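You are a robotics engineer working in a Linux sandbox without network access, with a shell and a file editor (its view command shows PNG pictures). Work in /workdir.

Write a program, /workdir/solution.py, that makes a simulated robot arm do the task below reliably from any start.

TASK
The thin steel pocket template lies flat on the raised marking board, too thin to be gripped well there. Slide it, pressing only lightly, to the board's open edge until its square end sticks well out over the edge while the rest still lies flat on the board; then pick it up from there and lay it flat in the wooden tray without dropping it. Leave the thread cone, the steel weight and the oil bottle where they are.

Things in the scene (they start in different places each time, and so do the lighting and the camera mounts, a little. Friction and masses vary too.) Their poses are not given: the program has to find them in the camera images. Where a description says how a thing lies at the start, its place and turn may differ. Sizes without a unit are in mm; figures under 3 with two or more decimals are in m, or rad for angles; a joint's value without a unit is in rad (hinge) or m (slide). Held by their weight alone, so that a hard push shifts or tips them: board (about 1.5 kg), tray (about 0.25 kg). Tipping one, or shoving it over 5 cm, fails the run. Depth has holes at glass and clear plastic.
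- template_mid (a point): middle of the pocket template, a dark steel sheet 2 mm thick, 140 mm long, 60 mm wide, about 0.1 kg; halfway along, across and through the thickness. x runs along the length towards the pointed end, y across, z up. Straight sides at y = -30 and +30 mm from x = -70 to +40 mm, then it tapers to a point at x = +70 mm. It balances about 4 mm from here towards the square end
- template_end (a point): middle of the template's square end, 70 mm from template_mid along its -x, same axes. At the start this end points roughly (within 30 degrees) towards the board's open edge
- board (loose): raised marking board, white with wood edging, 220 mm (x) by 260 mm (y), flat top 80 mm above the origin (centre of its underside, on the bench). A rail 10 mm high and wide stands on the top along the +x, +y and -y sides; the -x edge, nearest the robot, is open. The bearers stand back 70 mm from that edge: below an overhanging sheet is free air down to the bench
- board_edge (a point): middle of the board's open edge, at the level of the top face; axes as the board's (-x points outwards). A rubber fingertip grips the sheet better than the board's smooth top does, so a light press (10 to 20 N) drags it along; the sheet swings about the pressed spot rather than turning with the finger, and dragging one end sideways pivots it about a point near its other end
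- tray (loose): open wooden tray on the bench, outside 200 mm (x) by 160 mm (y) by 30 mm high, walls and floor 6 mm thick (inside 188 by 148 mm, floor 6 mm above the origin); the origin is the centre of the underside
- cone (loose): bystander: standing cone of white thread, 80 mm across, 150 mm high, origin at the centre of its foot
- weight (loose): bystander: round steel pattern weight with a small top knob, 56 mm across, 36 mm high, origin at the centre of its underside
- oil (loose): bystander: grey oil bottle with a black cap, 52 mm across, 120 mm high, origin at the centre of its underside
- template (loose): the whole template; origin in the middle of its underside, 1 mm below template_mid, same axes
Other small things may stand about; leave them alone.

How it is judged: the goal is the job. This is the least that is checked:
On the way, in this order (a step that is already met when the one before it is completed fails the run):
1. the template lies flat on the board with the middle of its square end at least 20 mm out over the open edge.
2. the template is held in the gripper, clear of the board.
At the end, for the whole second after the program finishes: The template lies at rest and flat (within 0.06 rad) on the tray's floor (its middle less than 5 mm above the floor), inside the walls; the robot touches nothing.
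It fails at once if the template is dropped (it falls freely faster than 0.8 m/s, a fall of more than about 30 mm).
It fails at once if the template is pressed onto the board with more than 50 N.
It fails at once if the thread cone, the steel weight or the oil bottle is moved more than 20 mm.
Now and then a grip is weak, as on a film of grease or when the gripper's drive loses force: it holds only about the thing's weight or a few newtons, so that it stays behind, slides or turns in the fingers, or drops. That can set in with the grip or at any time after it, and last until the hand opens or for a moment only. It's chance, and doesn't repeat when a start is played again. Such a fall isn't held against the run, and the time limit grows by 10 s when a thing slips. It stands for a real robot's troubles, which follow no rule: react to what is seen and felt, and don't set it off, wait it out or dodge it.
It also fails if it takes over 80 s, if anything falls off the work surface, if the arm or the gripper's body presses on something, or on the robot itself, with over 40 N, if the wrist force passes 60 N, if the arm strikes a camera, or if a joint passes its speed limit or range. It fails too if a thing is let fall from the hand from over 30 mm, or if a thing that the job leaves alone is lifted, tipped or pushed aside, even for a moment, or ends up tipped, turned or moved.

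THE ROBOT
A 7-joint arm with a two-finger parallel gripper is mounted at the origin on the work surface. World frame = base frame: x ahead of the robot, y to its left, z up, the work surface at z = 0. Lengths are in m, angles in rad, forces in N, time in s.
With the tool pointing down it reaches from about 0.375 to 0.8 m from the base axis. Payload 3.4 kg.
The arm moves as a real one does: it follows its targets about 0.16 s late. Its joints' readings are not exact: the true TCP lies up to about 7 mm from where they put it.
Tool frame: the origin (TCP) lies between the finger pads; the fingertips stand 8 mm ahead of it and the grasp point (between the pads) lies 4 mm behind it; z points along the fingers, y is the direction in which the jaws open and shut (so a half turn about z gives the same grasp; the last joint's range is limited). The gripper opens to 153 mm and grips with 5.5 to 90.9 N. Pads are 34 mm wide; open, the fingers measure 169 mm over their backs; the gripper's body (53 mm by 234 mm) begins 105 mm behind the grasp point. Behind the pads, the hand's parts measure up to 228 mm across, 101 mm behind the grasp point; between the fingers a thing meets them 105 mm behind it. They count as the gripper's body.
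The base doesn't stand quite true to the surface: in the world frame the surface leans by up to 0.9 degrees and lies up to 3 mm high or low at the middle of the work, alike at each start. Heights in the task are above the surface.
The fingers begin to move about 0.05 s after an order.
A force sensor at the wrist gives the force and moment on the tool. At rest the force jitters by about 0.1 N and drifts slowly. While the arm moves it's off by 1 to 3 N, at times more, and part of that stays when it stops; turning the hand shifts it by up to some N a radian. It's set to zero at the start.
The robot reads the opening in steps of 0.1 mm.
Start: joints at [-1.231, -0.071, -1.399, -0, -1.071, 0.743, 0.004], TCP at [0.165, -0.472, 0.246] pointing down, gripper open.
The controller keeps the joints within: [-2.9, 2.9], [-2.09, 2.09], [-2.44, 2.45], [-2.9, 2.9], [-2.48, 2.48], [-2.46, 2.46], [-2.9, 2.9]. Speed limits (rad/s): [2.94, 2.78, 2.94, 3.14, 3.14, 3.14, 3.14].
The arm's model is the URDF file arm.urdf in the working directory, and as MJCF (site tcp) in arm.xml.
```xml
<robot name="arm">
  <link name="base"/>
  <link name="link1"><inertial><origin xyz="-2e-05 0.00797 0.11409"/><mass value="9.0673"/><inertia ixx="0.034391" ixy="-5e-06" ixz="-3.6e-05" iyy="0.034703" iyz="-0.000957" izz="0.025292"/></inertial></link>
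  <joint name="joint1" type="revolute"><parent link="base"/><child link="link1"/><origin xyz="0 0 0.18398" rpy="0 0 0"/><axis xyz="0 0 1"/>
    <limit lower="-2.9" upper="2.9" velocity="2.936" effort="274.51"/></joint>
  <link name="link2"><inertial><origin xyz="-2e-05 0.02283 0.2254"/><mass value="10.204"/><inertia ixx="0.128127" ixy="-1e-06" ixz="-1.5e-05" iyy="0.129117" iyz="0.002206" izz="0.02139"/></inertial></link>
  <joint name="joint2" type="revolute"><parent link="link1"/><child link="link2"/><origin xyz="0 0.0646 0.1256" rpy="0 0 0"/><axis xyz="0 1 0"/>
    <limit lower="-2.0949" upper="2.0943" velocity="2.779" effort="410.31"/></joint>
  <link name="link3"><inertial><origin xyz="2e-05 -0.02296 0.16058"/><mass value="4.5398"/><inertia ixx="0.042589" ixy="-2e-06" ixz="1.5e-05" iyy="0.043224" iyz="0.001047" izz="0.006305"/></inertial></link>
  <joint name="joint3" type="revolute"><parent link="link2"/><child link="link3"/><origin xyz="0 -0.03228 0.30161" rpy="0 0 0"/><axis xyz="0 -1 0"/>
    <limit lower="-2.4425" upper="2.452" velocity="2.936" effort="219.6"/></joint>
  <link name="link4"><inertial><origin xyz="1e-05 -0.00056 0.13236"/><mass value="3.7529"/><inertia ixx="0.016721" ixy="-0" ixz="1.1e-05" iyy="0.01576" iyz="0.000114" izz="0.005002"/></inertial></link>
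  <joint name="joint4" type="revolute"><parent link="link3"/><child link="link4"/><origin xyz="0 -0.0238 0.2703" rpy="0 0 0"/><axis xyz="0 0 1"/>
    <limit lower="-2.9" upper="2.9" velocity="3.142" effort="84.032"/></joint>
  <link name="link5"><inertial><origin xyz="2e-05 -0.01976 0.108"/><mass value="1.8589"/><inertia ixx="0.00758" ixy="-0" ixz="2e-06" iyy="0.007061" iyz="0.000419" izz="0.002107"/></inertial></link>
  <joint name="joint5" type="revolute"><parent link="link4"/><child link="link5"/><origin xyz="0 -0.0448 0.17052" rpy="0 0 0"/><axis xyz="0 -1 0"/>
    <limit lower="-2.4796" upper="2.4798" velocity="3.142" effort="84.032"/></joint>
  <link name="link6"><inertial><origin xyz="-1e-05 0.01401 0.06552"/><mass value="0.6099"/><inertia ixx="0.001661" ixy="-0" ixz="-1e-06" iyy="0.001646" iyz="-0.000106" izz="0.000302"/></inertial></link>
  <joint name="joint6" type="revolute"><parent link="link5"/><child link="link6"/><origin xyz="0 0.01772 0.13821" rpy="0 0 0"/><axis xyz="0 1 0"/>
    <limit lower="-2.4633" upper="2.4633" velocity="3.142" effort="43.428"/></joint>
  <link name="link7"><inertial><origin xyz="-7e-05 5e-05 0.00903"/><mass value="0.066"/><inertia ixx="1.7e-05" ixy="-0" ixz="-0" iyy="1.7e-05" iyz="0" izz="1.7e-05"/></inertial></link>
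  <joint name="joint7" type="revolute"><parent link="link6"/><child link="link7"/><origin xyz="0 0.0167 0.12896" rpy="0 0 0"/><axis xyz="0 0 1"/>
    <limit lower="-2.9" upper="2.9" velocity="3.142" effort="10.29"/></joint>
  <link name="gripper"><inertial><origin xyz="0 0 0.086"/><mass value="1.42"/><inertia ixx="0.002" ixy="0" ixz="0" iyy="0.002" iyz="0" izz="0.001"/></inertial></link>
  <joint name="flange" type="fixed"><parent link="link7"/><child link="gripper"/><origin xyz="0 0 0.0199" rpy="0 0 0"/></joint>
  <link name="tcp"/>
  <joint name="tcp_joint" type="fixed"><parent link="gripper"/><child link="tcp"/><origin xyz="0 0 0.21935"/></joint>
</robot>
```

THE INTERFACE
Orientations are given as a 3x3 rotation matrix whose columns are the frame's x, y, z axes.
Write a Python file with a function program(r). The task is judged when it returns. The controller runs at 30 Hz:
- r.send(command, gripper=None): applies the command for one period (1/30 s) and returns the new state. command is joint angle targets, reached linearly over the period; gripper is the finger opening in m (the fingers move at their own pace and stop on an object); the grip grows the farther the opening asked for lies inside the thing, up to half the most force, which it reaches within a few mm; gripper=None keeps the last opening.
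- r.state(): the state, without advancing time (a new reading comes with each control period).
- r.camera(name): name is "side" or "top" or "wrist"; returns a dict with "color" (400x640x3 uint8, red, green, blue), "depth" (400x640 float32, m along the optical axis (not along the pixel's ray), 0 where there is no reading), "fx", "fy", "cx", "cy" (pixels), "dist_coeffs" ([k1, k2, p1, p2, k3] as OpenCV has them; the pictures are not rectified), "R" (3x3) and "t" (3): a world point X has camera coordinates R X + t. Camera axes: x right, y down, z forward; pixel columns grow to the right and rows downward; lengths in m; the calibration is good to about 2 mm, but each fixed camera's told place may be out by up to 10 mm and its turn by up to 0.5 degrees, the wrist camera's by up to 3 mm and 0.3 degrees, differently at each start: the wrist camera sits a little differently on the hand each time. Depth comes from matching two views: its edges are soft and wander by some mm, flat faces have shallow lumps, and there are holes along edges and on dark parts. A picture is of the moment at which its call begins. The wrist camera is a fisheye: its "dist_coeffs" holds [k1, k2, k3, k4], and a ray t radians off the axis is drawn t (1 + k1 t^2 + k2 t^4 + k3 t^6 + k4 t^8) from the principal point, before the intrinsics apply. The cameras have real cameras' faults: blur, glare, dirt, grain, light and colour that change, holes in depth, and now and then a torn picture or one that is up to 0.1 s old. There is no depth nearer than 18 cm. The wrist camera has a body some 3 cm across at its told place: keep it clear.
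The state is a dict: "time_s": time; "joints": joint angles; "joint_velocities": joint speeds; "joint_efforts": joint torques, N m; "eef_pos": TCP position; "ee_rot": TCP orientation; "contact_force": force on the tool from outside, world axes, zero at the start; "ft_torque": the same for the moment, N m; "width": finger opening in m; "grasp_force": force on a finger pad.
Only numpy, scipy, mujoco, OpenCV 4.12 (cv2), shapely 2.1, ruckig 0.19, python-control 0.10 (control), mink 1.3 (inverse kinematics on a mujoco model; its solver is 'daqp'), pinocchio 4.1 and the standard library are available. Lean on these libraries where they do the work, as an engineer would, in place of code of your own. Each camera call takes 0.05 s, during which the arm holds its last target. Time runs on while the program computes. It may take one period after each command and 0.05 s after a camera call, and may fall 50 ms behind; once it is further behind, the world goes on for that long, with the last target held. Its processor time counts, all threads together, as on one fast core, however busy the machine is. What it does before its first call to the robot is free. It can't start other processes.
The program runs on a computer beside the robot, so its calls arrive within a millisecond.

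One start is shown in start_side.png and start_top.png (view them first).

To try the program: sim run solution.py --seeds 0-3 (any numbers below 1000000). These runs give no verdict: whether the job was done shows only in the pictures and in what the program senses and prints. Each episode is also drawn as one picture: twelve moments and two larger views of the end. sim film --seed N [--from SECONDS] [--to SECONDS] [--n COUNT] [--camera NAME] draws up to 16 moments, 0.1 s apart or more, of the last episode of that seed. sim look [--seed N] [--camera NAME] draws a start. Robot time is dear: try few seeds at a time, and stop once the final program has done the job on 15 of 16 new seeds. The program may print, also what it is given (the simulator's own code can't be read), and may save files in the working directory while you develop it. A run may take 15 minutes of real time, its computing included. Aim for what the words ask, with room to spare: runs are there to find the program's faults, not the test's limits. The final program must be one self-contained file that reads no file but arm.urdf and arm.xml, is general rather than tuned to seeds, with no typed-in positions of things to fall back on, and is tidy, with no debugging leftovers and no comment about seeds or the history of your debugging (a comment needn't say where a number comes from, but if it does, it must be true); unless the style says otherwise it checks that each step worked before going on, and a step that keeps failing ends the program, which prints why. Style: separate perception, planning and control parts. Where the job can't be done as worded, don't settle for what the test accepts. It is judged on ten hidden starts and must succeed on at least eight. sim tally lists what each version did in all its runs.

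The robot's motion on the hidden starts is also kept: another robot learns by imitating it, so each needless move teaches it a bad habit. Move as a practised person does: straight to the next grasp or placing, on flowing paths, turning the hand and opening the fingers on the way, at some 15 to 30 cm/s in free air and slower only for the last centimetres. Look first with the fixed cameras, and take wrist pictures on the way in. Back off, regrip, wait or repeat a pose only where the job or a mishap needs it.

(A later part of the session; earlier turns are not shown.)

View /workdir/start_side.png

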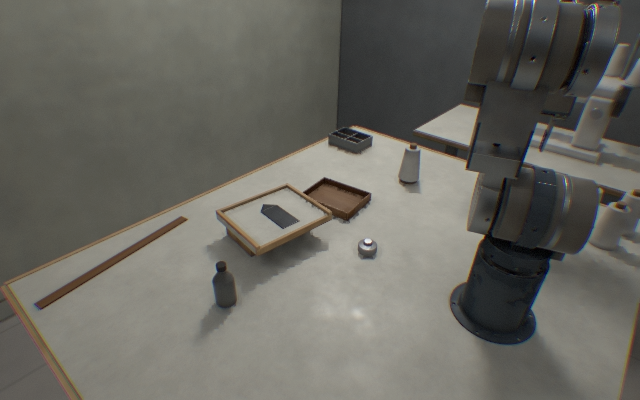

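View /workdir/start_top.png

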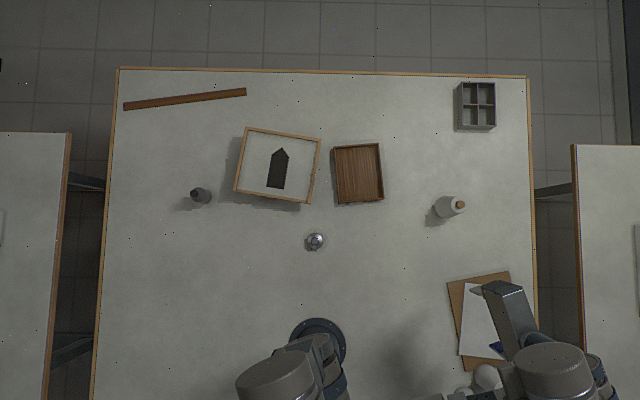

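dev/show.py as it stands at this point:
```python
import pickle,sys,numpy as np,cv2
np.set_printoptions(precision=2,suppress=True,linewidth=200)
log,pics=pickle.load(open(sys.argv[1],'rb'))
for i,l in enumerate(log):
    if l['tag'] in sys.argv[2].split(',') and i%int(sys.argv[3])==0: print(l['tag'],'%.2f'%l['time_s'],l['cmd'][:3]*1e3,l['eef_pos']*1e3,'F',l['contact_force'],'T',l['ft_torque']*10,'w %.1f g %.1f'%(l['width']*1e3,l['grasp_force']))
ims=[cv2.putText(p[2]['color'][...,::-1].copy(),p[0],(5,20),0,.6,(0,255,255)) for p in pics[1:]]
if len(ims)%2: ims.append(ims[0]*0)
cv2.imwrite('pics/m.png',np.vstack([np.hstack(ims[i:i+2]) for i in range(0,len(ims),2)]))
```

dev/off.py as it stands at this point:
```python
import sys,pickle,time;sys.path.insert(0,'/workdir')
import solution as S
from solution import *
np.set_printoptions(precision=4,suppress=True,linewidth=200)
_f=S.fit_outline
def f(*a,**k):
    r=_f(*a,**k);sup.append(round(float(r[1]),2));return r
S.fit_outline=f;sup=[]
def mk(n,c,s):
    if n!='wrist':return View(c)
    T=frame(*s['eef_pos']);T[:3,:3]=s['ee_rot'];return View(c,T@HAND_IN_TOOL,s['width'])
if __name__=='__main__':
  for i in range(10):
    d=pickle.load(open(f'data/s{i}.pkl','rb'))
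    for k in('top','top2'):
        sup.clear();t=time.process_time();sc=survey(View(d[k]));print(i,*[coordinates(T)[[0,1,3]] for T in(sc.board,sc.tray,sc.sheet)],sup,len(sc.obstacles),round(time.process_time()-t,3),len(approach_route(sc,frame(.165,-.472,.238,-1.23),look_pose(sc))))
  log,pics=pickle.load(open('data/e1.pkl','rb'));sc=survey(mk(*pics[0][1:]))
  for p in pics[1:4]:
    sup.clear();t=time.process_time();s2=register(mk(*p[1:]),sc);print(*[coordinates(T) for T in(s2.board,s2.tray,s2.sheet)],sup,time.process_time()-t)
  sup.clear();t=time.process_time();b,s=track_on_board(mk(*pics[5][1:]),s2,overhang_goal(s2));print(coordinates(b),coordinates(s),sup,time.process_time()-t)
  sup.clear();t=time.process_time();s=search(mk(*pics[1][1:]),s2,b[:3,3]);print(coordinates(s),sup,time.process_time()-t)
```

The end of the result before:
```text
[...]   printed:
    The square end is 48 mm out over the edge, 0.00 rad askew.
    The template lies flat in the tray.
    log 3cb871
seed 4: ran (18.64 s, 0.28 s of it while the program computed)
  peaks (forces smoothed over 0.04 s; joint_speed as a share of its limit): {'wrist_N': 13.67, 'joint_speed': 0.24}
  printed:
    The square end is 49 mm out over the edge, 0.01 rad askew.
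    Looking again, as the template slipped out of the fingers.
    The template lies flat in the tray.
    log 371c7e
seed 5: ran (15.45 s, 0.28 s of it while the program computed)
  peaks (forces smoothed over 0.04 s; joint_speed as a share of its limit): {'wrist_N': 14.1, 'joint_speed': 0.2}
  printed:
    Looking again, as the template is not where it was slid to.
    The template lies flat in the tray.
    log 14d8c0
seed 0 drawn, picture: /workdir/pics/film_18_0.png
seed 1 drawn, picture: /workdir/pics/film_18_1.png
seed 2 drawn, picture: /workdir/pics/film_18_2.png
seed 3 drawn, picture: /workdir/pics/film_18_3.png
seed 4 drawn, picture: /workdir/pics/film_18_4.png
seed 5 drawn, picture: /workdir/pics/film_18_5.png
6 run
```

```bash
cd /workdir; python dev/show.py data/r_371c7e.pkl pick_from_edge,carry 2 | head -60; cp pics/m.png pics/m4.png; python dev/show.py data/r_7d5fc0.pkl slide 4;  cp pics/m.png pics/m0.png; python dev/show.py data/r_14d8c0.pkl slide 4
```

View /workdir/pics/m0.png

View /workdir/pics/m4.png

```text
pick_from_edge 7.65 [502.66 268.34  98.34] [503.56 268.4  106.81] F [ 0.46  0.1  -0.14] T [ 0.09 -0.41  0.  ] w 79.9 g 0.0
pick_from_edge 7.72 [503.06 269.06  97.38] [503.5  268.35 106.66] F [ 0.38 -0.04 -0.12] T [-0.07 -0.45 -0.16] w 79.9 g 0.0
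pick_from_edge 7.78 [503.16 269.24  94.6 ] [503.44 268.3  106.3 ] F [ 0.5  -0.08 -0.04] T [ 0.03 -0.11 -0.11] w 79.9 g 0.0
pick_from_edge 7.85 [503.16 269.24  91.27] [503.7  268.48 105.46] F [ 0.61 -0.1   0.37] T [-0.05 -0.25  0.1 ] w 79.9 g 0.0
pick_from_edge 7.92 [503.16 269.24  87.94] [504.31 268.97 103.64] F [0.81 0.6  0.52] T [ 0.18 -0.59 -0.07] w 79.9 g 0.0
pick_from_edge 7.98 [503.16 269.24  84.61] [504.23 269.15 100.65] F [0.53 0.57 0.21] T [ 0.07 -0.51  0.03] w 79.9 g 0.0
pick_from_edge 8.05 [503.16 269.24  81.67] [503.65 269.03  96.98] F [ 0.64 -0.13  0.19] T [ 0.01 -0.35 -0.12] w 79.9 g 0.0
pick_from_edge 8.12 [503.16 269.24  80.45] [503.05 268.85  93.26] F [ 0.44 -0.18 -0.42] T [-0.05 -0.42 -0.07] w 79.9 g 0.0
pick_from_edge 8.18 [503.16 269.24  80.38] [502.56 268.68  90.22] F [ 0.47 -0.39 -0.47] T [ 0.08 -0.42 -0.03] w 79.9 g 0.0
pick_from_edge 8.25 [503.16 269.24  80.38] [502.31 268.6   88.48] F [ 0.51  0.13 -0.11] T [ 0.08 -0.31 -0.01] w 79.9 g 0.0
pick_from_edge 8.32 [503.16 269.24  80.38] [502.54 268.77  88.05] F [ 0.45  0.36 -0.21] T [ 0.21 -0.37  0.12] w 79.9 g 0.0
pick_from_edge 8.38 [503.16 269.24  80.38] [502.9  268.98  88.1 ] F [ 0.53  0.06 -0.02] T [ 0.16 -0.64  0.  ] w 75.1 g 0.0
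pick_from_edge 8.45 [503.16 269.24  80.38] [503.02 269.07  88.11] F [0.43 0.2  0.08] T [ 0.22 -0.44 -0.03] w 63.0 g 0.0
pick_from_edge 8.52 [503.16 269.24  80.38] [503.06 269.07  88.1 ] F [0.14 0.21 0.  ] T [ 0.2   0.14 -0.03] w 59.1 g 45.4
carry 8.58 [503.16 269.24  80.41] [503.08 269.08  88.11] F [ 0.24  0.02 -0.18] T [-0.23 -0.04 -0.22] w 59.1 g 45.4
carry 8.65 [503.16 269.24  81.38] [503.12 269.1   88.11] F [ 0.44  0.05 -0.5 ] T [-0.13 -0.22  0.04] w 59.1 g 45.4
carry 8.72 [503.16 269.24  84.9 ] [503.18 269.14  88.18] F [ 0.11  0.13 -0.88] T [-0.04 -0.05 -0.05] w 59.8 g 6.6
carry 8.78 [503.16 269.24  90.81] [503.39 269.25  89.05] F [ 0.78  0.23 -0.75] T [-0.04 -0.53 -0.06] w 59.8 g 4.2
carry 8.85 [503.16 269.24  97.47] [502.97 269.03  91.8 ] F [ 0.19  0.29 -1.28] T [ 0.32 -0.5  -0.07] w 59.8 g 4.1
carry 8.92 [502.67 268.96  86.06] [502.77 268.93  96.85] F [ 0.01  0.13 -0.84] T [-0.28 -0.05 -0.07] w 53.4 g 0.0
carry 8.98 [502.67 268.96  86.06] [504.66 269.93 101.82] F [1.24 0.42 1.78] T [ 0.39 -0.83 -0.19] w 50.8 g 0.0
carry 9.05 [502.67 268.96  86.06] [505.62 270.44 101.75] F [0.5  0.34 1.3 ] T [ 0.29 -0.74  0.  ] w 50.2 g 0.0
pick_from_edge 10.49 [502.75 270.74 150.13] [502.52 270.85 158.05] F [ 0.27 -0.22  0.11] T [ 0.06 -0.16 -0.08] w 79.9 g 0.0
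pick_from_edge 10.56 [502.75 270.68 149.16] [502.58 270.88 158.13] F [ 0.45 -0.07 -0.01] T [ 0.15 -0.27 -0.02] w 79.9 g 0.0
pick_from_edge 10.62 [502.75 270.47 145.58] [502.57 270.88 158.06] F [ 0.28 -0.05  0.19] T [ 0.18 -0.12 -0.11] w 79.9 g 0.0
pick_from_edge 10.69 [502.76 270.05 138.53] [502.68 270.81 157.4 ] F [ 0.01 -0.14  0.77] T [ 0.14 -0.12 -0.04] w 79.9 g 0.0
pick_from_edge 10.76 [502.76 269.49 128.94] [503.48 270.73 154.68] F [ 0.27 -0.24  0.84] T [ 0.29  0.01 -0.02] w 79.9 g 0.0
pick_from_edge 10.82 [502.76 268.87 118.55] [504.13 270.46 148.81] F [ 0.72 -0.25  0.68] T [ 0.21 -0.55  0.03] w 79.9 g 0.0
pick_from_edge 10.89 [502.77 268.31 109.14] [503.75 269.85 139.83] F [0.06 0.21 0.88] T [ 0.21 -0.38  0.01] w 79.9 g 0.0
pick_from_edge 10.96 [502.77 267.92 102.43] [502.68 268.78 129.16] F [ 1.01 -0.13  0.28] T [ 0.04 -0.41 -0.03] w 79.9 g 0.0
pick_from_edge 11.03 [502.77 267.72  99.14] [501.48 267.53 118.93] F [ 0.41  0.29 -0.23] T [-0.03 -0.35 -0.  ] w 79.9 g 0.0
pick_from_edge 11.09 [502.77 267.68  97.39] [500.62 266.58 111.15] F [ 0.33 -0.17 -0.78] T [-0.23 -0.36  0.03] w 79.9 g 0.0
pick_from_edge 11.16 [502.77 267.68  94.6 ] [500.68 266.33 106.76] F [ 0.12 -0.32 -0.45] T [-0.24 -0.18 -0.04] w 79.9 g 0.0
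pick_from_edge 11.22 [502.77 267.68  91.27] [501.83 266.86 104.9 ] F [ 0.05 -0.13  0.21] T [-0.1 -0.4 -0.1] w 79.9 g 0.0
pick_from_edge 11.29 [502.77 267.68  87.94] [503.22 267.66 103.61] F [0.38 0.15 0.29] T [ 0.17 -0.37  0.11] w 79.9 g 0.0
pick_from_edge 11.36 [502.77 267.68  84.61] [503.98 268.12 101.5 ] F [0.17 0.07 0.46] T [ 0.   -0.38 -0.04] w 79.9 g 0.0
pick_from_edge 11.43 [502.77 267.68  81.67] [503.94 268.14  98.31] F [0.4  0.14 0.26] T [ 0.02 -0.52 -0.15] w 79.9 g 0.0
pick_from_edge 11.49 [502.77 267.68  80.45] [503.41 267.89  94.53] F [ 0.86  0.12 -0.4 ] T [-0.06 -0.38  0.02] w 79.9 g 0.0
pick_from_edge 11.56 [502.77 267.68  80.37] [502.69 267.54  91.09] F [ 0.13  0.   -0.52] T [ 0.12 -0.37 -0.06] w 79.9 g 0.0
pick_from_edge 11.62 [502.77 267.68  80.37] [502.16 267.27  88.91] F [ 0.3  -0.2  -0.68] T [ 0.14 -0.27  0.02] w 79.9 g 0.0
pick_from_edge 11.69 [502.77 267.68  80.37] [502.2  267.3   88.19] F [ 0.42 -0.01 -0.34] T [-0.05 -0.36 -0.11] w 79.9 g 0.0
pick_from_edge 11.76 [502.77 267.68  80.37] [502.57 267.48  88.2 ] F [ 0.6   0.14 -0.1 ] T [-0.02 -0.72  0.01] w 75.1 g 0.0
pick_from_edge 11.82 [502.77 267.68  80.37] [502.71 267.56  88.22] F [0.56 0.01 0.12] T [ 0.1  -0.49 -0.04] w 63.0 g 0.0
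pick_from_edge 11.89 [502.77 267.68  80.37] [502.74 267.59  88.23] F [0.44 0.09 0.11] T [ 0.08  0.07 -0.06] w 59.1 g 45.4
carry 11.96 [502.77 267.68  80.41] [502.75 267.6   88.23] F [ 0.36 -0.05  0.05] T [-0.18  0.02 -0.05] w 59.1 g 45.4
carry 12.03 [502.77 267.68  81.37] [502.78 267.61  88.23] F [ 0.46 -0.11 -0.43] T [-0.28 -0.06 -0.2 ] w 59.1 g 45.4
carry 12.09 [502.77 267.68  84.9 ] [502.81 267.63  88.26] F [ 0.45 -0.04 -0.83] T [-0.19  0.03 -0.18] w 59.1 g 45.4
carry 12.16 [502.77 267.68  90.81] [502.93 267.69  88.98] F [ 0.73  0.36 -1.7 ] T [ 0.28 -0.35 -0.07] w 59.1 g 45.4
carry 12.22 [502.77 267.68  97.46] [502.35 267.39  91.59] F [ 0.2  -0.1  -2.49] T [ 0.24  0.28 -0.07] w 59.1 g 45.4
carry 12.29 [502.77 267.68 104.05] [502.12 267.27  96.57] F [-0.07  0.   -2.5 ] T [-0.04  0.36 -0.04] w 59.1 g 45.4
carry 12.36 [502.79 267.38 109.46] [502.71 267.59 103.32] F [ 0.67 -0.16 -1.23] T [0.22 0.26 0.  ] w 59.1 g 45.4
carry 12.43 [502.91 265.31 112.15] [503.6  268.04 110.5 ] F [ 0.07 -0.13 -1.14] T [ 0.3   0.27 -0.03] w 59.1 g 45.4
carry 12.49 [503.24 259.99 112.69] [504.46 268.06 116.58] F [ 0.19  0.   -0.62] T [ 0.73  0.18 -0.02] w 59.1 g 45.4
carry 12.61 [503.78 251.11 112.69] [505.09 263.4  121.48] F [ 0.74  0.65 -0.55] T [ 0.38 -0.14  0.04] w 59.1 g 45.4
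carry 12.68 [504.53 238.69 112.69] [504.41 258.39 121.57] F [ 0.74  1.43 -0.9 ] T [ 1.    0.05 -0.04] w 59.1 g 45.4
carry 12.74 [505.49 222.85 112.69] [503.82 251.13 120.82] F [-0.62  1.75 -1.35] T [ 1.53  0.49 -0.05] w 59.1 g 45.4
carry 12.81 [506.59 204.79 112.69] [504.06 240.4  120.13] F [ 0.82  1.36 -1.31] T [1.58 0.15 0.11] w 59.1 g 45.4
carry 12.88 [507.72 186.16 112.69] [504.61 226.04 119.82] F [ 0.75  1.2  -0.84] T [1.1  0.14 0.1 ] w 59.1 g 45.4
carry 12.94 [508.85 167.53 112.69] [505.47 209.26 119.81] F [-0.04 -0.12 -1.77] T [ 0.53  0.06 -0.02] w 59.1 g 45.4
carry 13.01 [509.98 148.89 112.69] [506.51 191.26 119.92] F [ 0.84  0.43 -0.61] T [ 0.36  0.18 -0.07] w 59.1 g 45.4
slide 3.81 [644.73 192.97 128.66] [643.13 192.66 136.9 ] F [-0.86 -0.37 -0.45] T [ 0.06 -0.01  0.04] w 28.0 g 0.0
slide 3.94 [650.48 192.65 124.04] [644.34 192.57 137.15] F [-1.38 -0.09 -0.08] T [-0.26  0.54 -0.29] w 28.0 g 0.0
slide 4.08 [663.96 191.91 113.2 ] [650.31 192.55 133.58] F [-1.21 -0.43  1.01] T [ 0.08  0.57 -0.08] w 28.0 g 0.0
slide 4.21 [675.3  191.28 103.78] [662.64 192.   123.39] F [-0.1  -0.38  0.28] T [ 0.07 -0.39 -0.09] w 28.0 g 0.0
slide 4.34 [677.89 191.12  96.22] [673.83 191.07 112.43] F [-0.37 -0.55 -0.72] T [-0.07 -0.75  0.02] w 28.0 g 0.0
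slide 4.47 [677.94 191.11  91.18] [677.3  190.68 104.64] F [-0.29  0.03 -0.44] T [-0.05 -0.43  0.02] w 28.0 g 0.0
slide 4.61 [677.92 191.12  90.  ] [676.98 190.66 100.23] F [-0.83 -0.14 -0.21] T [-0.15 -0.19 -0.06] w 28.0 g 0.0
slide 4.74 [677.9  191.12  88.94] [677.54 190.81  98.98] F [-0.82 -0.36  0.07] T [-0.3  -0.2  -0.12] w 28.0 g 0.0
slide 4.88 [677.87 191.13  87.87] [678.3  191.02  98.2 ] F [-0.73 -0.41  0.  ] T [ 0.04 -0.04  0.06] w 28.0 g 0.0
slide 5.01 [677.84 191.13  86.8 ] [678.24 191.01  96.6 ] F [-0.64 -0.38 -0.1 ] T [ 0.   -0.22 -0.08] w 28.0 g 0.0
slide 5.14 [677.82 191.14  85.74] [678.02 190.95  95.06] F [-1.02 -0.43 -0.41] T [ 0.09 -0.04  0.06] w 28.0 g 0.0
slide 5.28 [677.79 191.15  84.67] [678.02 190.95  93.91] F [-0.8  -0.5   0.05] T [ 0.06 -0.2  -0.12] w 28.0 g 0.0
slide 5.41 [677.76 191.15  83.6 ] [678.04 190.95  92.88] F [-0.8  -0.06 -0.08] T [-0.14 -0.23 -0.03] w 28.0 g 0.0
slide 5.54 [676.78 191.37  83.68] [678.06 190.95  92.55] F [-2.58 -0.75  9.69] T [-2.49  3.98 -0.32] w 28.0 g 4.8
slide 5.67 [667.57 193.4   83.9 ] [678.31 191.47  92.54] F [ 1.09 -2.21  8.96] T [-6.02 -3.73  0.2 ] w 28.0 g 4.4
slide 5.81 [654.56 196.27  84.05] [672.32 193.2   92.57] F [ 2.3  -0.73  8.73] T [-2.6  -6.36  0.15] w 28.0 g 4.3
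slide 5.94 [641.54 199.14  84.2 ] [659.55 195.7   92.69] F [ 1.99 -0.73  8.27] T [-2.81 -5.45  0.24] w 28.0 g 4.1
slide 6.08 [628.52 202.01  84.32] [646.18 198.65  92.82] F [ 1.16 -0.14  7.42] T [-2.32 -4.75  0.4 ] w 28.0 g 3.7
slide 6.21 [615.5  204.88  84.4 ] [633.15 201.57  92.94] F [ 0.8  -1.05  7.52] T [-2.66 -5.    0.13] w 28.0 g 3.7
slide 6.34 [602.48 207.75  84.48] [620.17 204.46  93.05] F [ 1.   -0.84  7.71] T [-2.54 -4.94  0.09] w 28.0 g 3.8
slide 6.47 [589.47 210.62  84.56] [607.19 207.34  93.17] F [ 0.93 -0.53  7.87] T [-2.75 -4.86  0.02] w 28.0 g 3.9
slide 6.61 [579.64 212.79  84.61] [594.26 210.2   93.28] F [ 0.95 -0.69  7.85] T [-2.77 -4.74  0.07] w 28.0 g 4.0
slide 6.74 [578.35 213.07  84.58] [583.91 212.39  93.37] F [ 0.49 -0.56  8.3 ] T [-2.75 -4.2   0.09] w 28.0 g 4.1
slide 6.88 [578.35 213.07  84.5 ] [580.76 213.15  93.41] F [ 0.94 -0.74  7.63] T [-3.24 -4.36  0.24] w 28.0 g 3.8
slide 7.01 [578.35 213.07  86.8 ] [580.72 213.21  93.39] F [ 1.39 -0.96  9.28] T [-3.95 -5.05  0.34] w 28.0 g 4.6
slide 7.14 [578.35 213.07  94.21] [579.14 212.9   93.99] F [-0.66  0.17  0.01] T [-0.14 -0.24  0.02] w 28.0 g 0.0
slide 7.28 [576.04 213.58  96.56] [578.08 212.75  99.24] F [-0.56 -0.32 -0.42] T [-0.11 -0.33  0.01] w 28.0 g 0.0
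slide 7.41 [562.17 216.64  96.89] [577.04 213.98 104.74] F [ 0.05 -0.15  0.47] T [-0.18 -0.98 -0.01] w 38.5 g 0.0
slide 7.54 [538.18 221.93  97.47] [564.65 216.95 105.47] F [ 0.64  0.27 -0.23] T [-0.21 -1.15  0.07] w 66.6 g 0.0
slide 7.67 [516.67 226.67  97.99] [541.24 221.41 105.13] F [-1.29 -0.09 -0.38] T [-0.1  -0.13 -0.2 ] w 79.2 g 0.0
slide 7.81 [507.67 228.65  98.21] [519.03 226.14 105.76] F [-1.09  0.38 -0.31] T [0.02 0.67 0.09] w 79.9 g 0.0
slide 7.94 [507.06 228.79  98.23] [508.39 228.69 106.44] F [-1.58  0.22  0.1 ] T [ 0.15  0.81 -0.09] w 79.9 g 0.0
slide 2.93 [ 622.55 -116.46  126.09] [ 619.8  -116.3   135.72] F [-0.09 -0.37  0.16] T [-0.26 -0.1  -0.15] w 28.0 g 0.0
slide 3.07 [ 633.72 -119.48  118.18] [ 622.62 -116.83  134.83] F [-0.9  -0.28  0.41] T [-0.04  0.56 -0.15] w 28.0 g 0.0
slide 3.20 [ 650.87 -124.12  106.03] [ 633.09 -118.96  128.16] F [-0.02 -0.51  1.31] T [0.11 0.15 0.13] w 28.0 g 0.0
slide 3.33 [ 663.18 -127.45   97.01] [ 648.8  -123.13  116.35] F [-0.23 -0.63  0.85] T [-0.28 -0.61 -0.07] w 28.0 g 0.0
slide 3.47 [ 665.84 -128.17   89.64] [ 661.45 -126.61  105.71] F [-0.03 -0.62 -0.68] T [-0.4  -1.   -0.11] w 28.0 g 0.0
slide 3.60 [ 665.89 -128.17   84.59] [ 665.17 -127.84   98.33] F [-0.16 -0.07 -0.23] T [-0.28 -0.61 -0.13] w 28.0 g 0.0
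slide 3.73 [ 665.87 -128.17   83.42] [ 664.76 -127.88   93.88] F [ 0.05 -0.12 -0.53] T [-0.16 -0.32 -0.09] w 28.0 g 0.0
slide 3.87 [ 665.85 -128.17   82.35] [ 665.38 -128.07   92.5 ] F [-0.01 -0.5  -0.03] T [-0.38 -0.29  0.  ] w 28.0 g 0.0
slide 4.00 [ 665.82 -128.16   81.29] [ 666.08 -128.24   91.47] F [ 0.1  -0.28  0.12] T [-0.19 -0.45 -0.22] w 28.0 g 0.0
slide 4.13 [ 665.52 -128.13   82.17] [ 666.29 -128.29   90.86] F [-2.75  0.41 15.22] T [ 2.16  5.72 -0.01] w 28.0 g 7.6
slide 4.27 [ 658.56 -127.44   82.45] [ 666.43 -128.32   90.92] F [-0.22 -0.35  5.61] T [-0.01  0.12 -0.26] w 28.0 g 2.8
slide 4.40 [ 645.49 -126.13   82.36] [ 662.2  -127.84   90.92] F [ 2.59 -0.48  6.47] T [-0.26 -4.46 -0.02] w 28.0 g 3.1
slide 4.53 [ 632.23 -124.8    82.34] [ 650.11 -126.58   91.01] F [ 1.01 -0.63  7.03] T [-0.15 -4.17 -0.06] w 28.0 g 3.5
slide 4.67 [ 618.96 -123.47   82.33] [ 636.62 -125.22   91.11] F [ 1.8  -0.17  6.36] T [-0.21 -4.18 -0.1 ] w 28.0 g 3.4
slide 4.80 [ 605.69 -122.14   82.31] [ 623.47 -123.92   91.22] F [ 1.11 -0.35  6.32] T [ 0.02 -4.08  0.04] w 28.0 g 3.5
slide 4.93 [ 592.43 -120.81   82.31] [ 610.36 -122.62   91.31] F [ 1.14 -0.07  7.53] T [ 0.1  -4.3  -0.28] w 28.0 g 3.8
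slide 5.07 [ 579.16 -119.48   82.35] [ 597.22 -121.32   91.4 ] F [1.65 0.1  8.16] T [ 0.03 -4.64 -0.11] w 28.0 g 4.1
slide 5.20 [ 566.55 -118.21   82.44] [ 584.04 -120.01   91.5 ] F [ 1.92 -0.46  8.5 ] T [-0.02 -4.54 -0.18] w 28.0 g 4.2
slide 5.33 [ 561.77 -117.73   82.45] [ 571.57 -118.75   91.59] F [ 1.5  -0.27  8.47] T [ 0.18 -4.29 -0.2 ] w 28.0 g 4.5
slide 5.47 [ 561.71 -117.73   82.41] [ 564.98 -118.05   91.64] F [ 1.22 -0.41  7.72] T [ 0.15 -4.02 -0.12] w 28.0 g 4.1
slide 5.60 [ 561.71 -117.73   82.66] [ 564.25 -118.01   91.65] F [ 1.65 -0.27  8.41] T [ 1.19 -3.91 -0.22] w 28.0 g 4.3
slide 5.73 [ 561.71 -117.73   88.37] [ 564.01 -117.96   91.7 ] F [ 1.43 -0.62  3.58] T [-0.22 -2.97  0.03] w 28.0 g 1.8
slide 5.87 [ 561.42 -117.7    94.08] [ 561.11 -117.41   94.15] F [-0.45 -0.43 -0.24] T [-0.11 -0.18  0.05] w 28.0 g 0.0
slide 6.00 [ 554.05 -116.96   94.56] [ 562.02 -117.79  100.63] F [ 1.02 -0.6   0.39] T [-0.28 -1.29 -0.1 ] w 28.8 g 0.0
slide 6.13 [ 533.56 -114.91   95.09] [ 556.18 -117.41  103.58] F [ 1.53 -0.37  0.17] T [-0.3  -1.58 -0.17] w 52.0 g 0.0
slide 6.27 [ 508.61 -112.4    95.72] [ 536.61 -115.45  103.22] F [ 0.3   0.44 -0.76] T [-0.13 -0.67 -0.01] w 76.6 g 0.0
slide 6.40 [ 492.51 -110.79   96.13] [ 511.84 -112.99  103.49] F [-0.63 -0.19 -0.4 ] T [0.03 0.32 0.03] w 79.8 g 0.0
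slide 6.53 [ 489.   -110.44   96.22] [ 494.18 -111.27  104.14] F [-0.97 -0.19 -0.67] T [-0.02  0.91 -0.09] w 79.9 g 0.0
slide 6.67 [ 488.99 -110.44   96.22] [ 489.7  -110.98  104.71] F [-0.05 -0.4   0.02] T [-0.28 -0.01 -0.11] w 79.9 g 0.0
```

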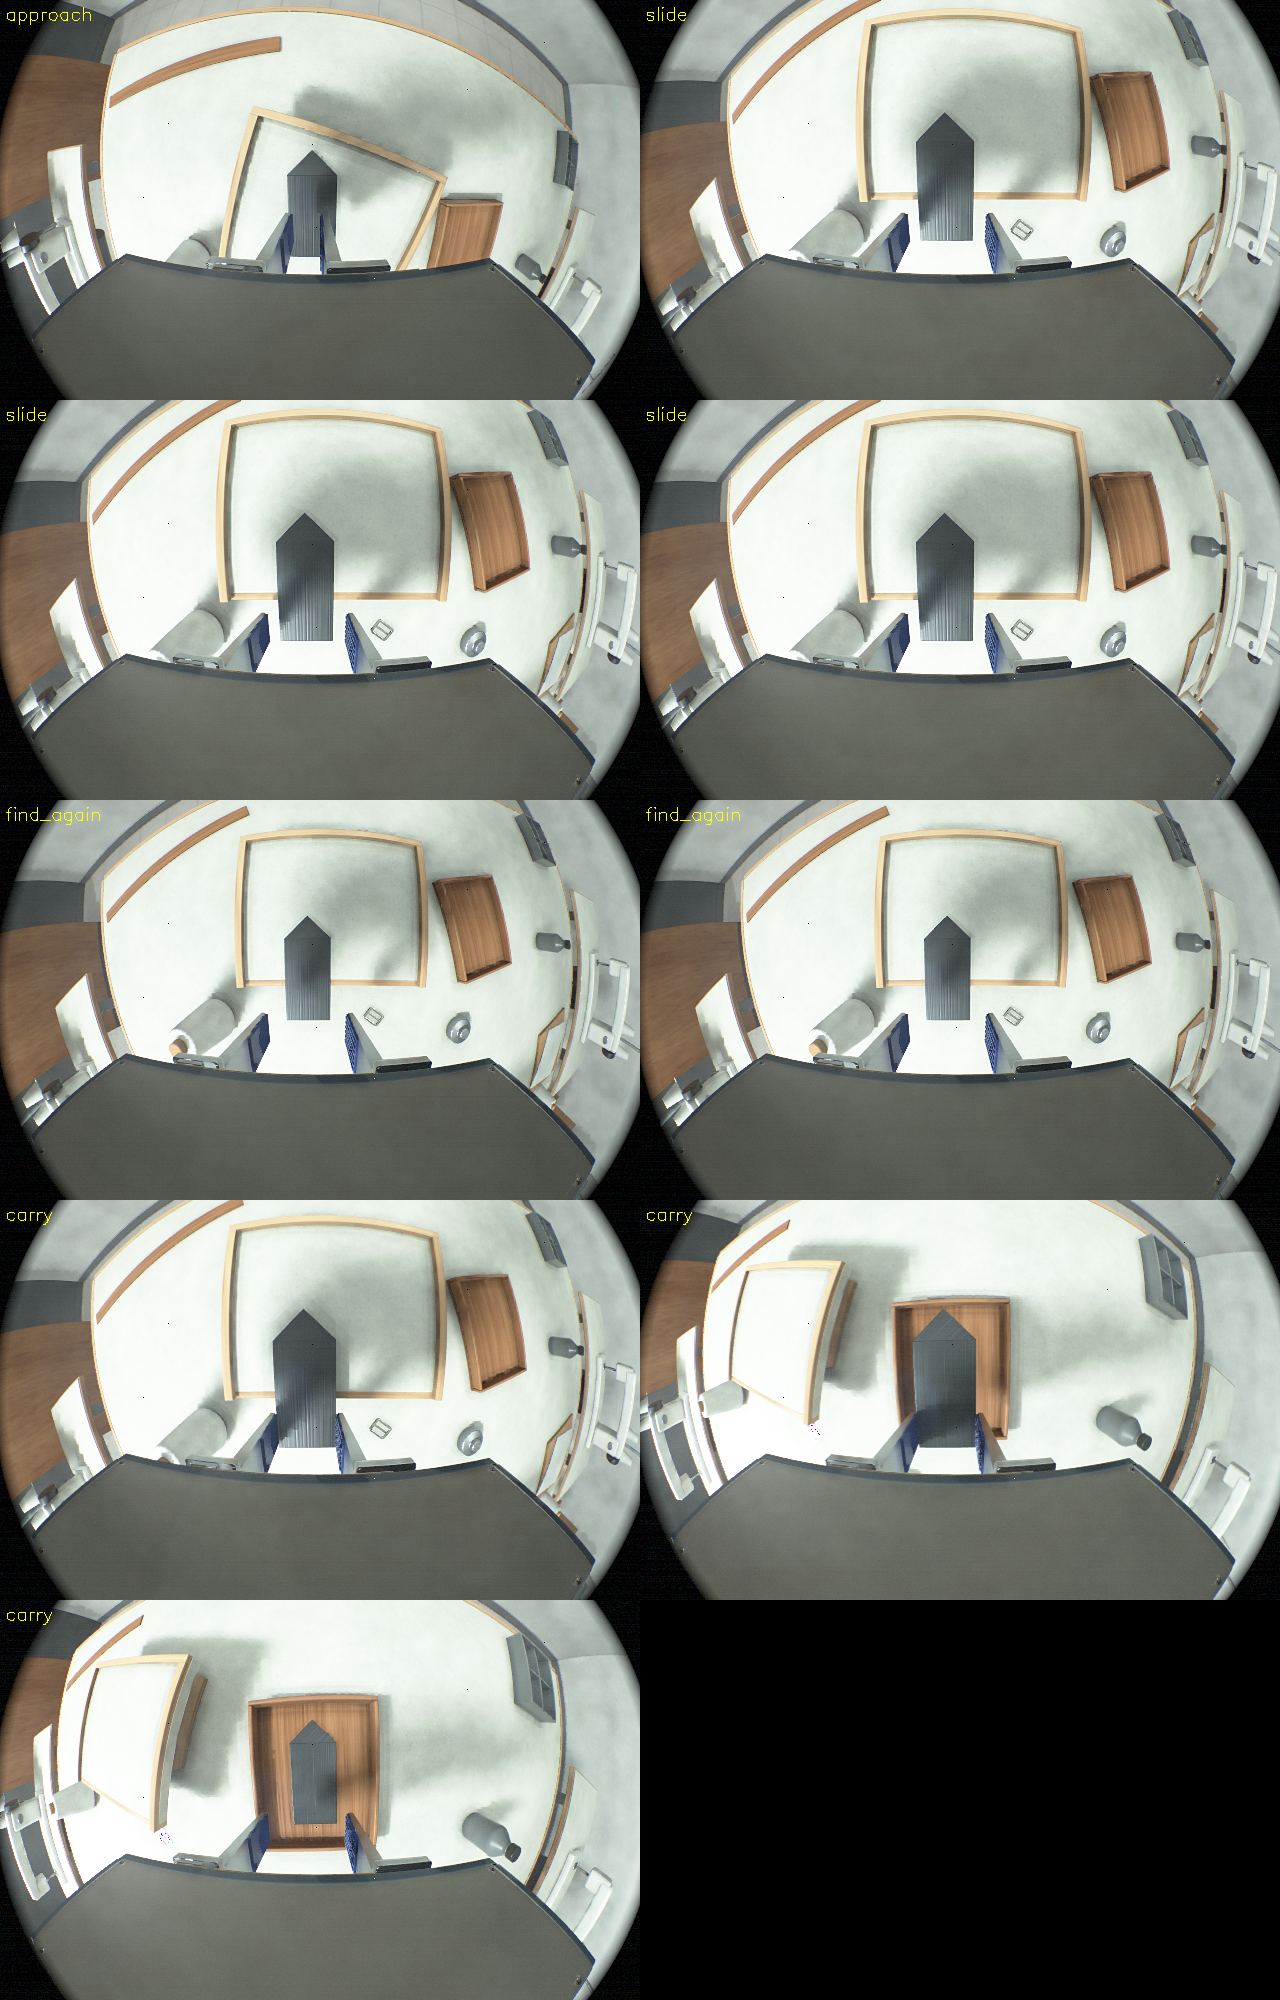

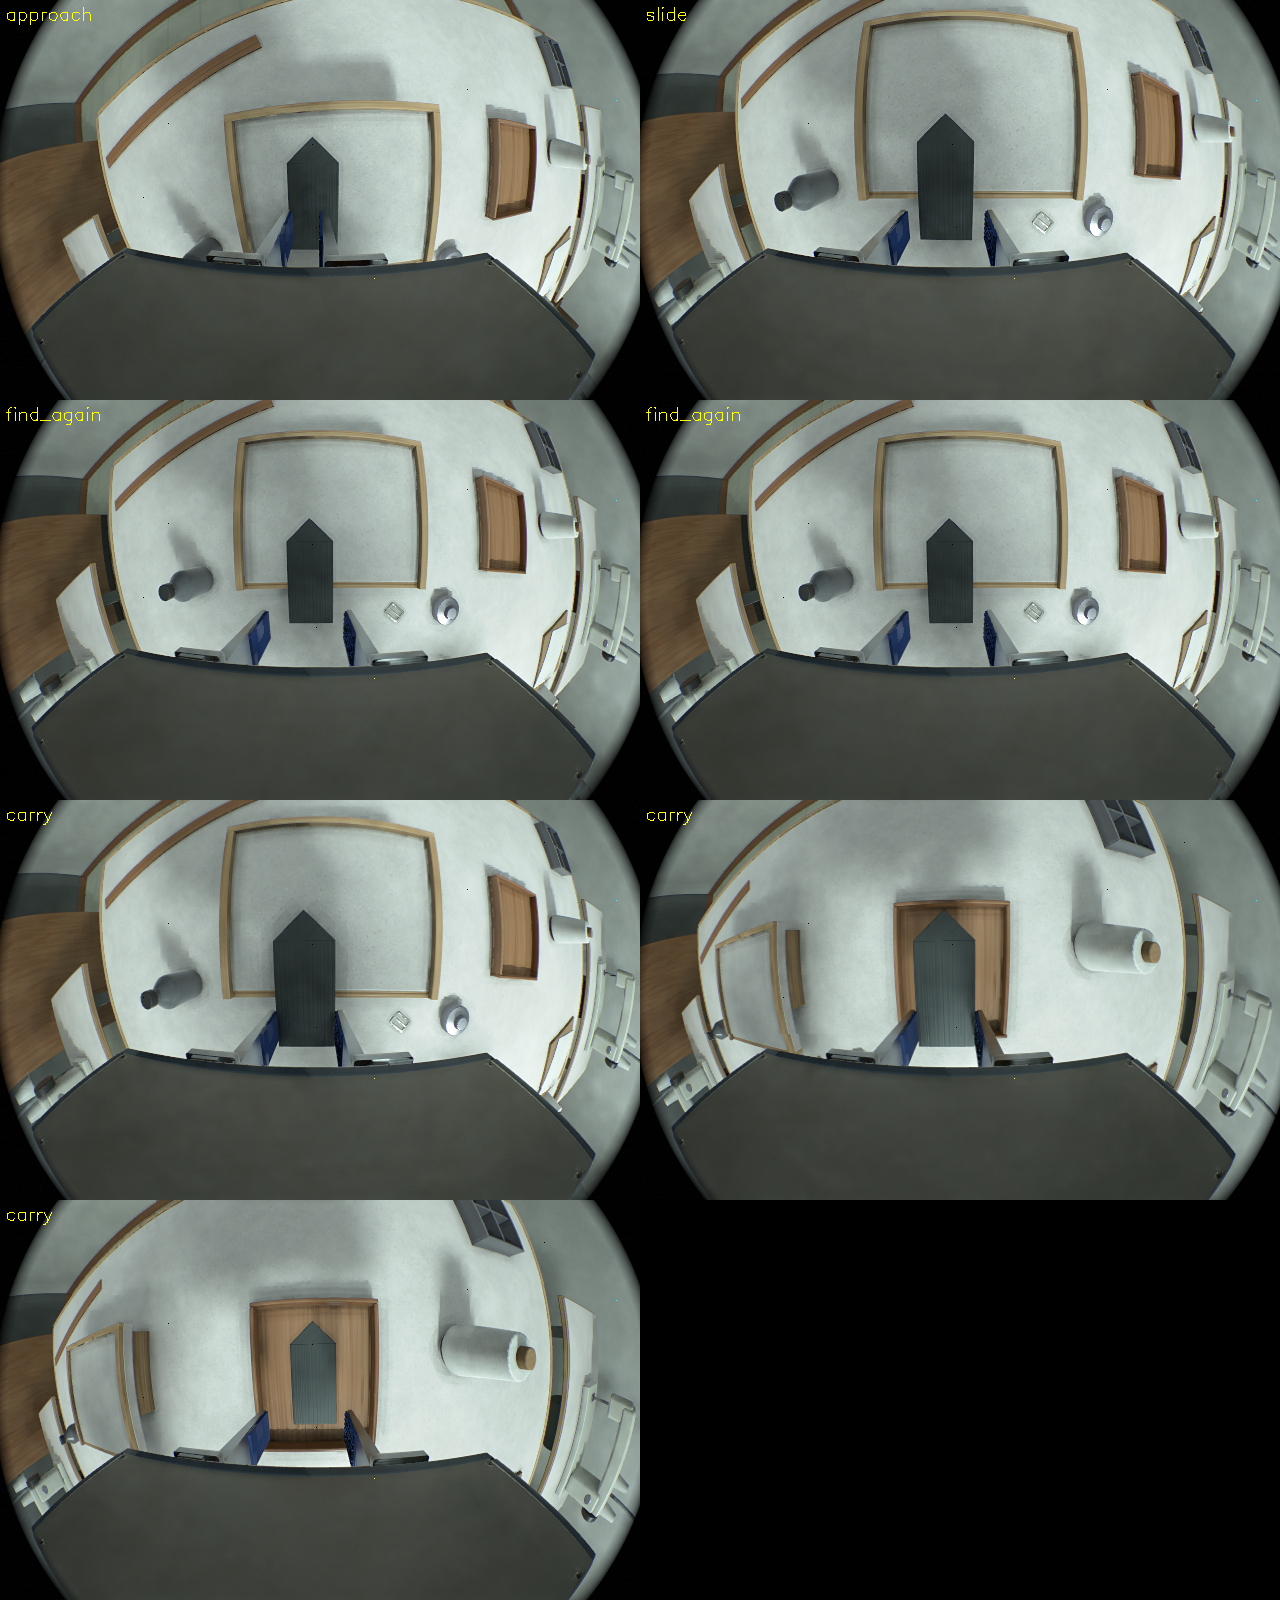

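```bash
cd /workdir; cat > dev/rep.py <<'E'
from off import *
import glob
for fn in sorted(glob.glob('data/r_*.pkl')):
    log,pics=pickle.load(open(fn,'rb'));print(fn)
    sup.clear();sc0=survey(mk(*pics[0][1:]));a=list(sup);sup.clear()
    sc=register(mk(*pics[1][1:]),sc0);print(' top',a,'reg',sup,'tray corr',coordinates(relative(sc.board@relative(sc0.board,sc0.tray),sc.tray))[[0,1,3]],'plane',coordinates(frame(yaw=-heading(sc.board))@sc.board)[2:]);sup.clear()
    v=mk(*pics[2][1:]);b,_=fit_board(v,sc.board,.012);s,_=fit_sheet(v,overhang_goal(sc),.012);print(' slide',sup,coordinates(relative(sc.board,b))[[0,1,3]],coordinates(relative(overhang_goal(sc),s))[[0,1,3]]);sup.clear()
    c=[p for p in pics if p[0]=='carry']
    for p in c[-3:-1]:
        try:h=track_in_hand(mk(*p[1:]),frame(.046,0,.006),[0]);print(' hand',sup,coordinates(h))
        except Failure as e: print(e,sup)
        sup.clear()
    v=mk(*c[-1][1:]);t,_=fit_tray(v,sc.tray,.015);s,_=fit_sheet(v,sc.tray@frame(z=.002),.016);print(' tray',sup,coordinates(relative(sc.tray,t))[[0,1,3]],coordinates(relative(t,s))[[0,1,3]])
E
python dev/rep.py
cat > dev/v4.py <<'E'
from off import *
o=[]
for h in('7d5fc0','14d8c0'):
    log,pics=pickle.load(open(f'data/r_{h}.pkl','rb'));sc=register(mk(*pics[1][1:]),survey(mk(*pics[0][1:])));v=mk(*pics[2][1:])
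    T=sc.board@frame(z=.01);sz=np.array([.28,.32])
    o.append(np.hstack([v.overhead(pics[2][2]['color'][...,::-1].copy(),T,sz,.0006),cv2.cvtColor(np.clip(v.overhead(v.wood,T,sz,.0006)*300+200,0,255).astype(np.uint8),cv2.COLOR_GRAY2BGR)]))
cv2.imwrite('pics/m.png',np.vstack(o))
E
python dev/v4.py
```

View /workdir/pics/m.png

```text
data/r_14d8c0.pkl
 top [1.0, 0.94, 1.0] reg [0.73, 1.0, 0.7] tray corr [-0.0038 -0.0042  0.0064] plane [ 0.0779  0.      0.0103 -0.0002]
 slide [0.64, 1.0] [-0.0001  0.0002 -0.0001] [0.0018 0.     0.0071]
 hand [1.0] [ 0.0499 -0.0008  0.0028  0.0146  0.0307 -0.0157]
 hand [1.0] [ 0.0498 -0.0006  0.0023  0.0136  0.0367 -0.0084]
 tray [0.91, 1.0] [ 0.0002  0.0149 -0.038 ] [ 0.0011 -0.0097  0.0175]
data/r_371c7e.pkl
 top [1.0, 0.8, 1.0] reg [1.0, 1.0, 0.6] tray corr [-0.0034 -0.0012  0.0036] plane [0.0802 0.     0.012  0.0014]
 slide [0.9, 1.0] [0.0008 0.0003 0.0011] [ 0.0017  0.0009 -0.0068]
 hand [1.0] [ 0.0486  0.0001  0.0019  0.0101  0.0287 -0.009 ]
 hand [1.0] [ 0.0489  0.0001  0.0018  0.0106  0.0443 -0.0168]
 tray [0.72, 1.0] [-0.0045 -0.0074  0.0235] [ 0.0045  0.001  -0.004 ]
data/r_373ff8.pkl
 top [1.0, 0.77, 0.96] reg [1.0, 1.0, 0.91] tray corr [-0.004  -0.0011 -0.0025] plane [ 0.0816 -0.      0.0113 -0.0009]
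 slide [0.86, 1.0] [ 0.0004 -0.      0.0003] [0.0023 0.0008 0.0047]
 hand [1.0] [ 0.0486 -0.0006  0.0043  0.0107  0.0051 -0.0027]
 hand [1.0] [ 0.0492 -0.0006  0.0027  0.0183  0.0454 -0.0254]
 tray [0.71, 1.0] [-0.002  -0.0029  0.0204] [ 0.0015 -0.0026  0.0133]
data/r_3cb871.pkl
 top [1.0, 0.96, 1.0] reg [1.0, 1.0, 0.56] tray corr [0. 0. 0.] plane [ 0.0827 -0.      0.014   0.0039]
 slide [0.88, 1.0] [ 0.0002  0.0001 -0.0003] [ 0.0025  0.0009 -0.001 ]
 hand [1.0] [ 0.0484 -0.0006  0.0072  0.0038 -0.0265 -0.012 ]
 hand [1.0] [ 0.0488 -0.0004  0.006   0.0072 -0.003  -0.02  ]
 tray [0.82, 1.0] [ 0.0004  0.0097 -0.0294] [-0.0011 -0.0038  0.0085]
data/r_6a78e9.pkl
 top [1.0, 0.77, 1.0] reg [1.0, 1.0, 0.69] tray corr [ 0.0019  0.0008 -0.0385] plane [0.0812 0.     0.0134 0.0047]
 slide [0.89, 1.0] [ 0.0003 -0.0002  0.0033] [ 0.0021 -0.0001  0.0014]
 hand [1.0] [ 0.0485  0.0009  0.0053 -0.0115  0.0079 -0.0113]
 hand [1.0] [ 0.0485  0.0009  0.005  -0.01    0.0162 -0.0112]
 tray [0.95, 1.0] [-0.0001  0.0088 -0.0244] [-0.0005 -0.0014 -0.0155]
data/r_7d5fc0.pkl
 top [0.99, 1.0, 1.0] reg [0.98, 1.0, 0.69] tray corr [ 0.0001  0.0023 -0.0053] plane [0.0845 0.     0.0136 0.0036]
 slide [0.63, 1.0] [0.0007 0.0001 0.0042] [0.0022 0.0008 0.0028]
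 hand [1.0] [ 0.0489 -0.0007  0.0055  0.0165  0.0255  0.0112]
 hand [0.93] [ 0.0492 -0.0006  0.0042  0.019   0.0466 -0.0086]
 tray [0.73, 1.0] [-0.0034 -0.008   0.0351] [ 0.0032  0.0007 -0.0095]
data/r_d9aa1c.pkl
 top [1.0, 0.83, 0.98] reg [1.0, 1.0, 0.8] tray corr [-0.0012 -0.0008  0.0067] plane [0.084  0.     0.0107 0.0045]
 slide [0.91, 1.0] [0.0011 0.0002 0.0008] [ 0.0017  0.0013 -0.0053]
 hand [1.0] [ 0.0481 -0.0006  0.0073  0.0133  0.0151 -0.0053]
 tray [0.8, 0.55] [-0.002   0.0008 -0.0026] [ 0.0052 -0.0053  0.0317]
```

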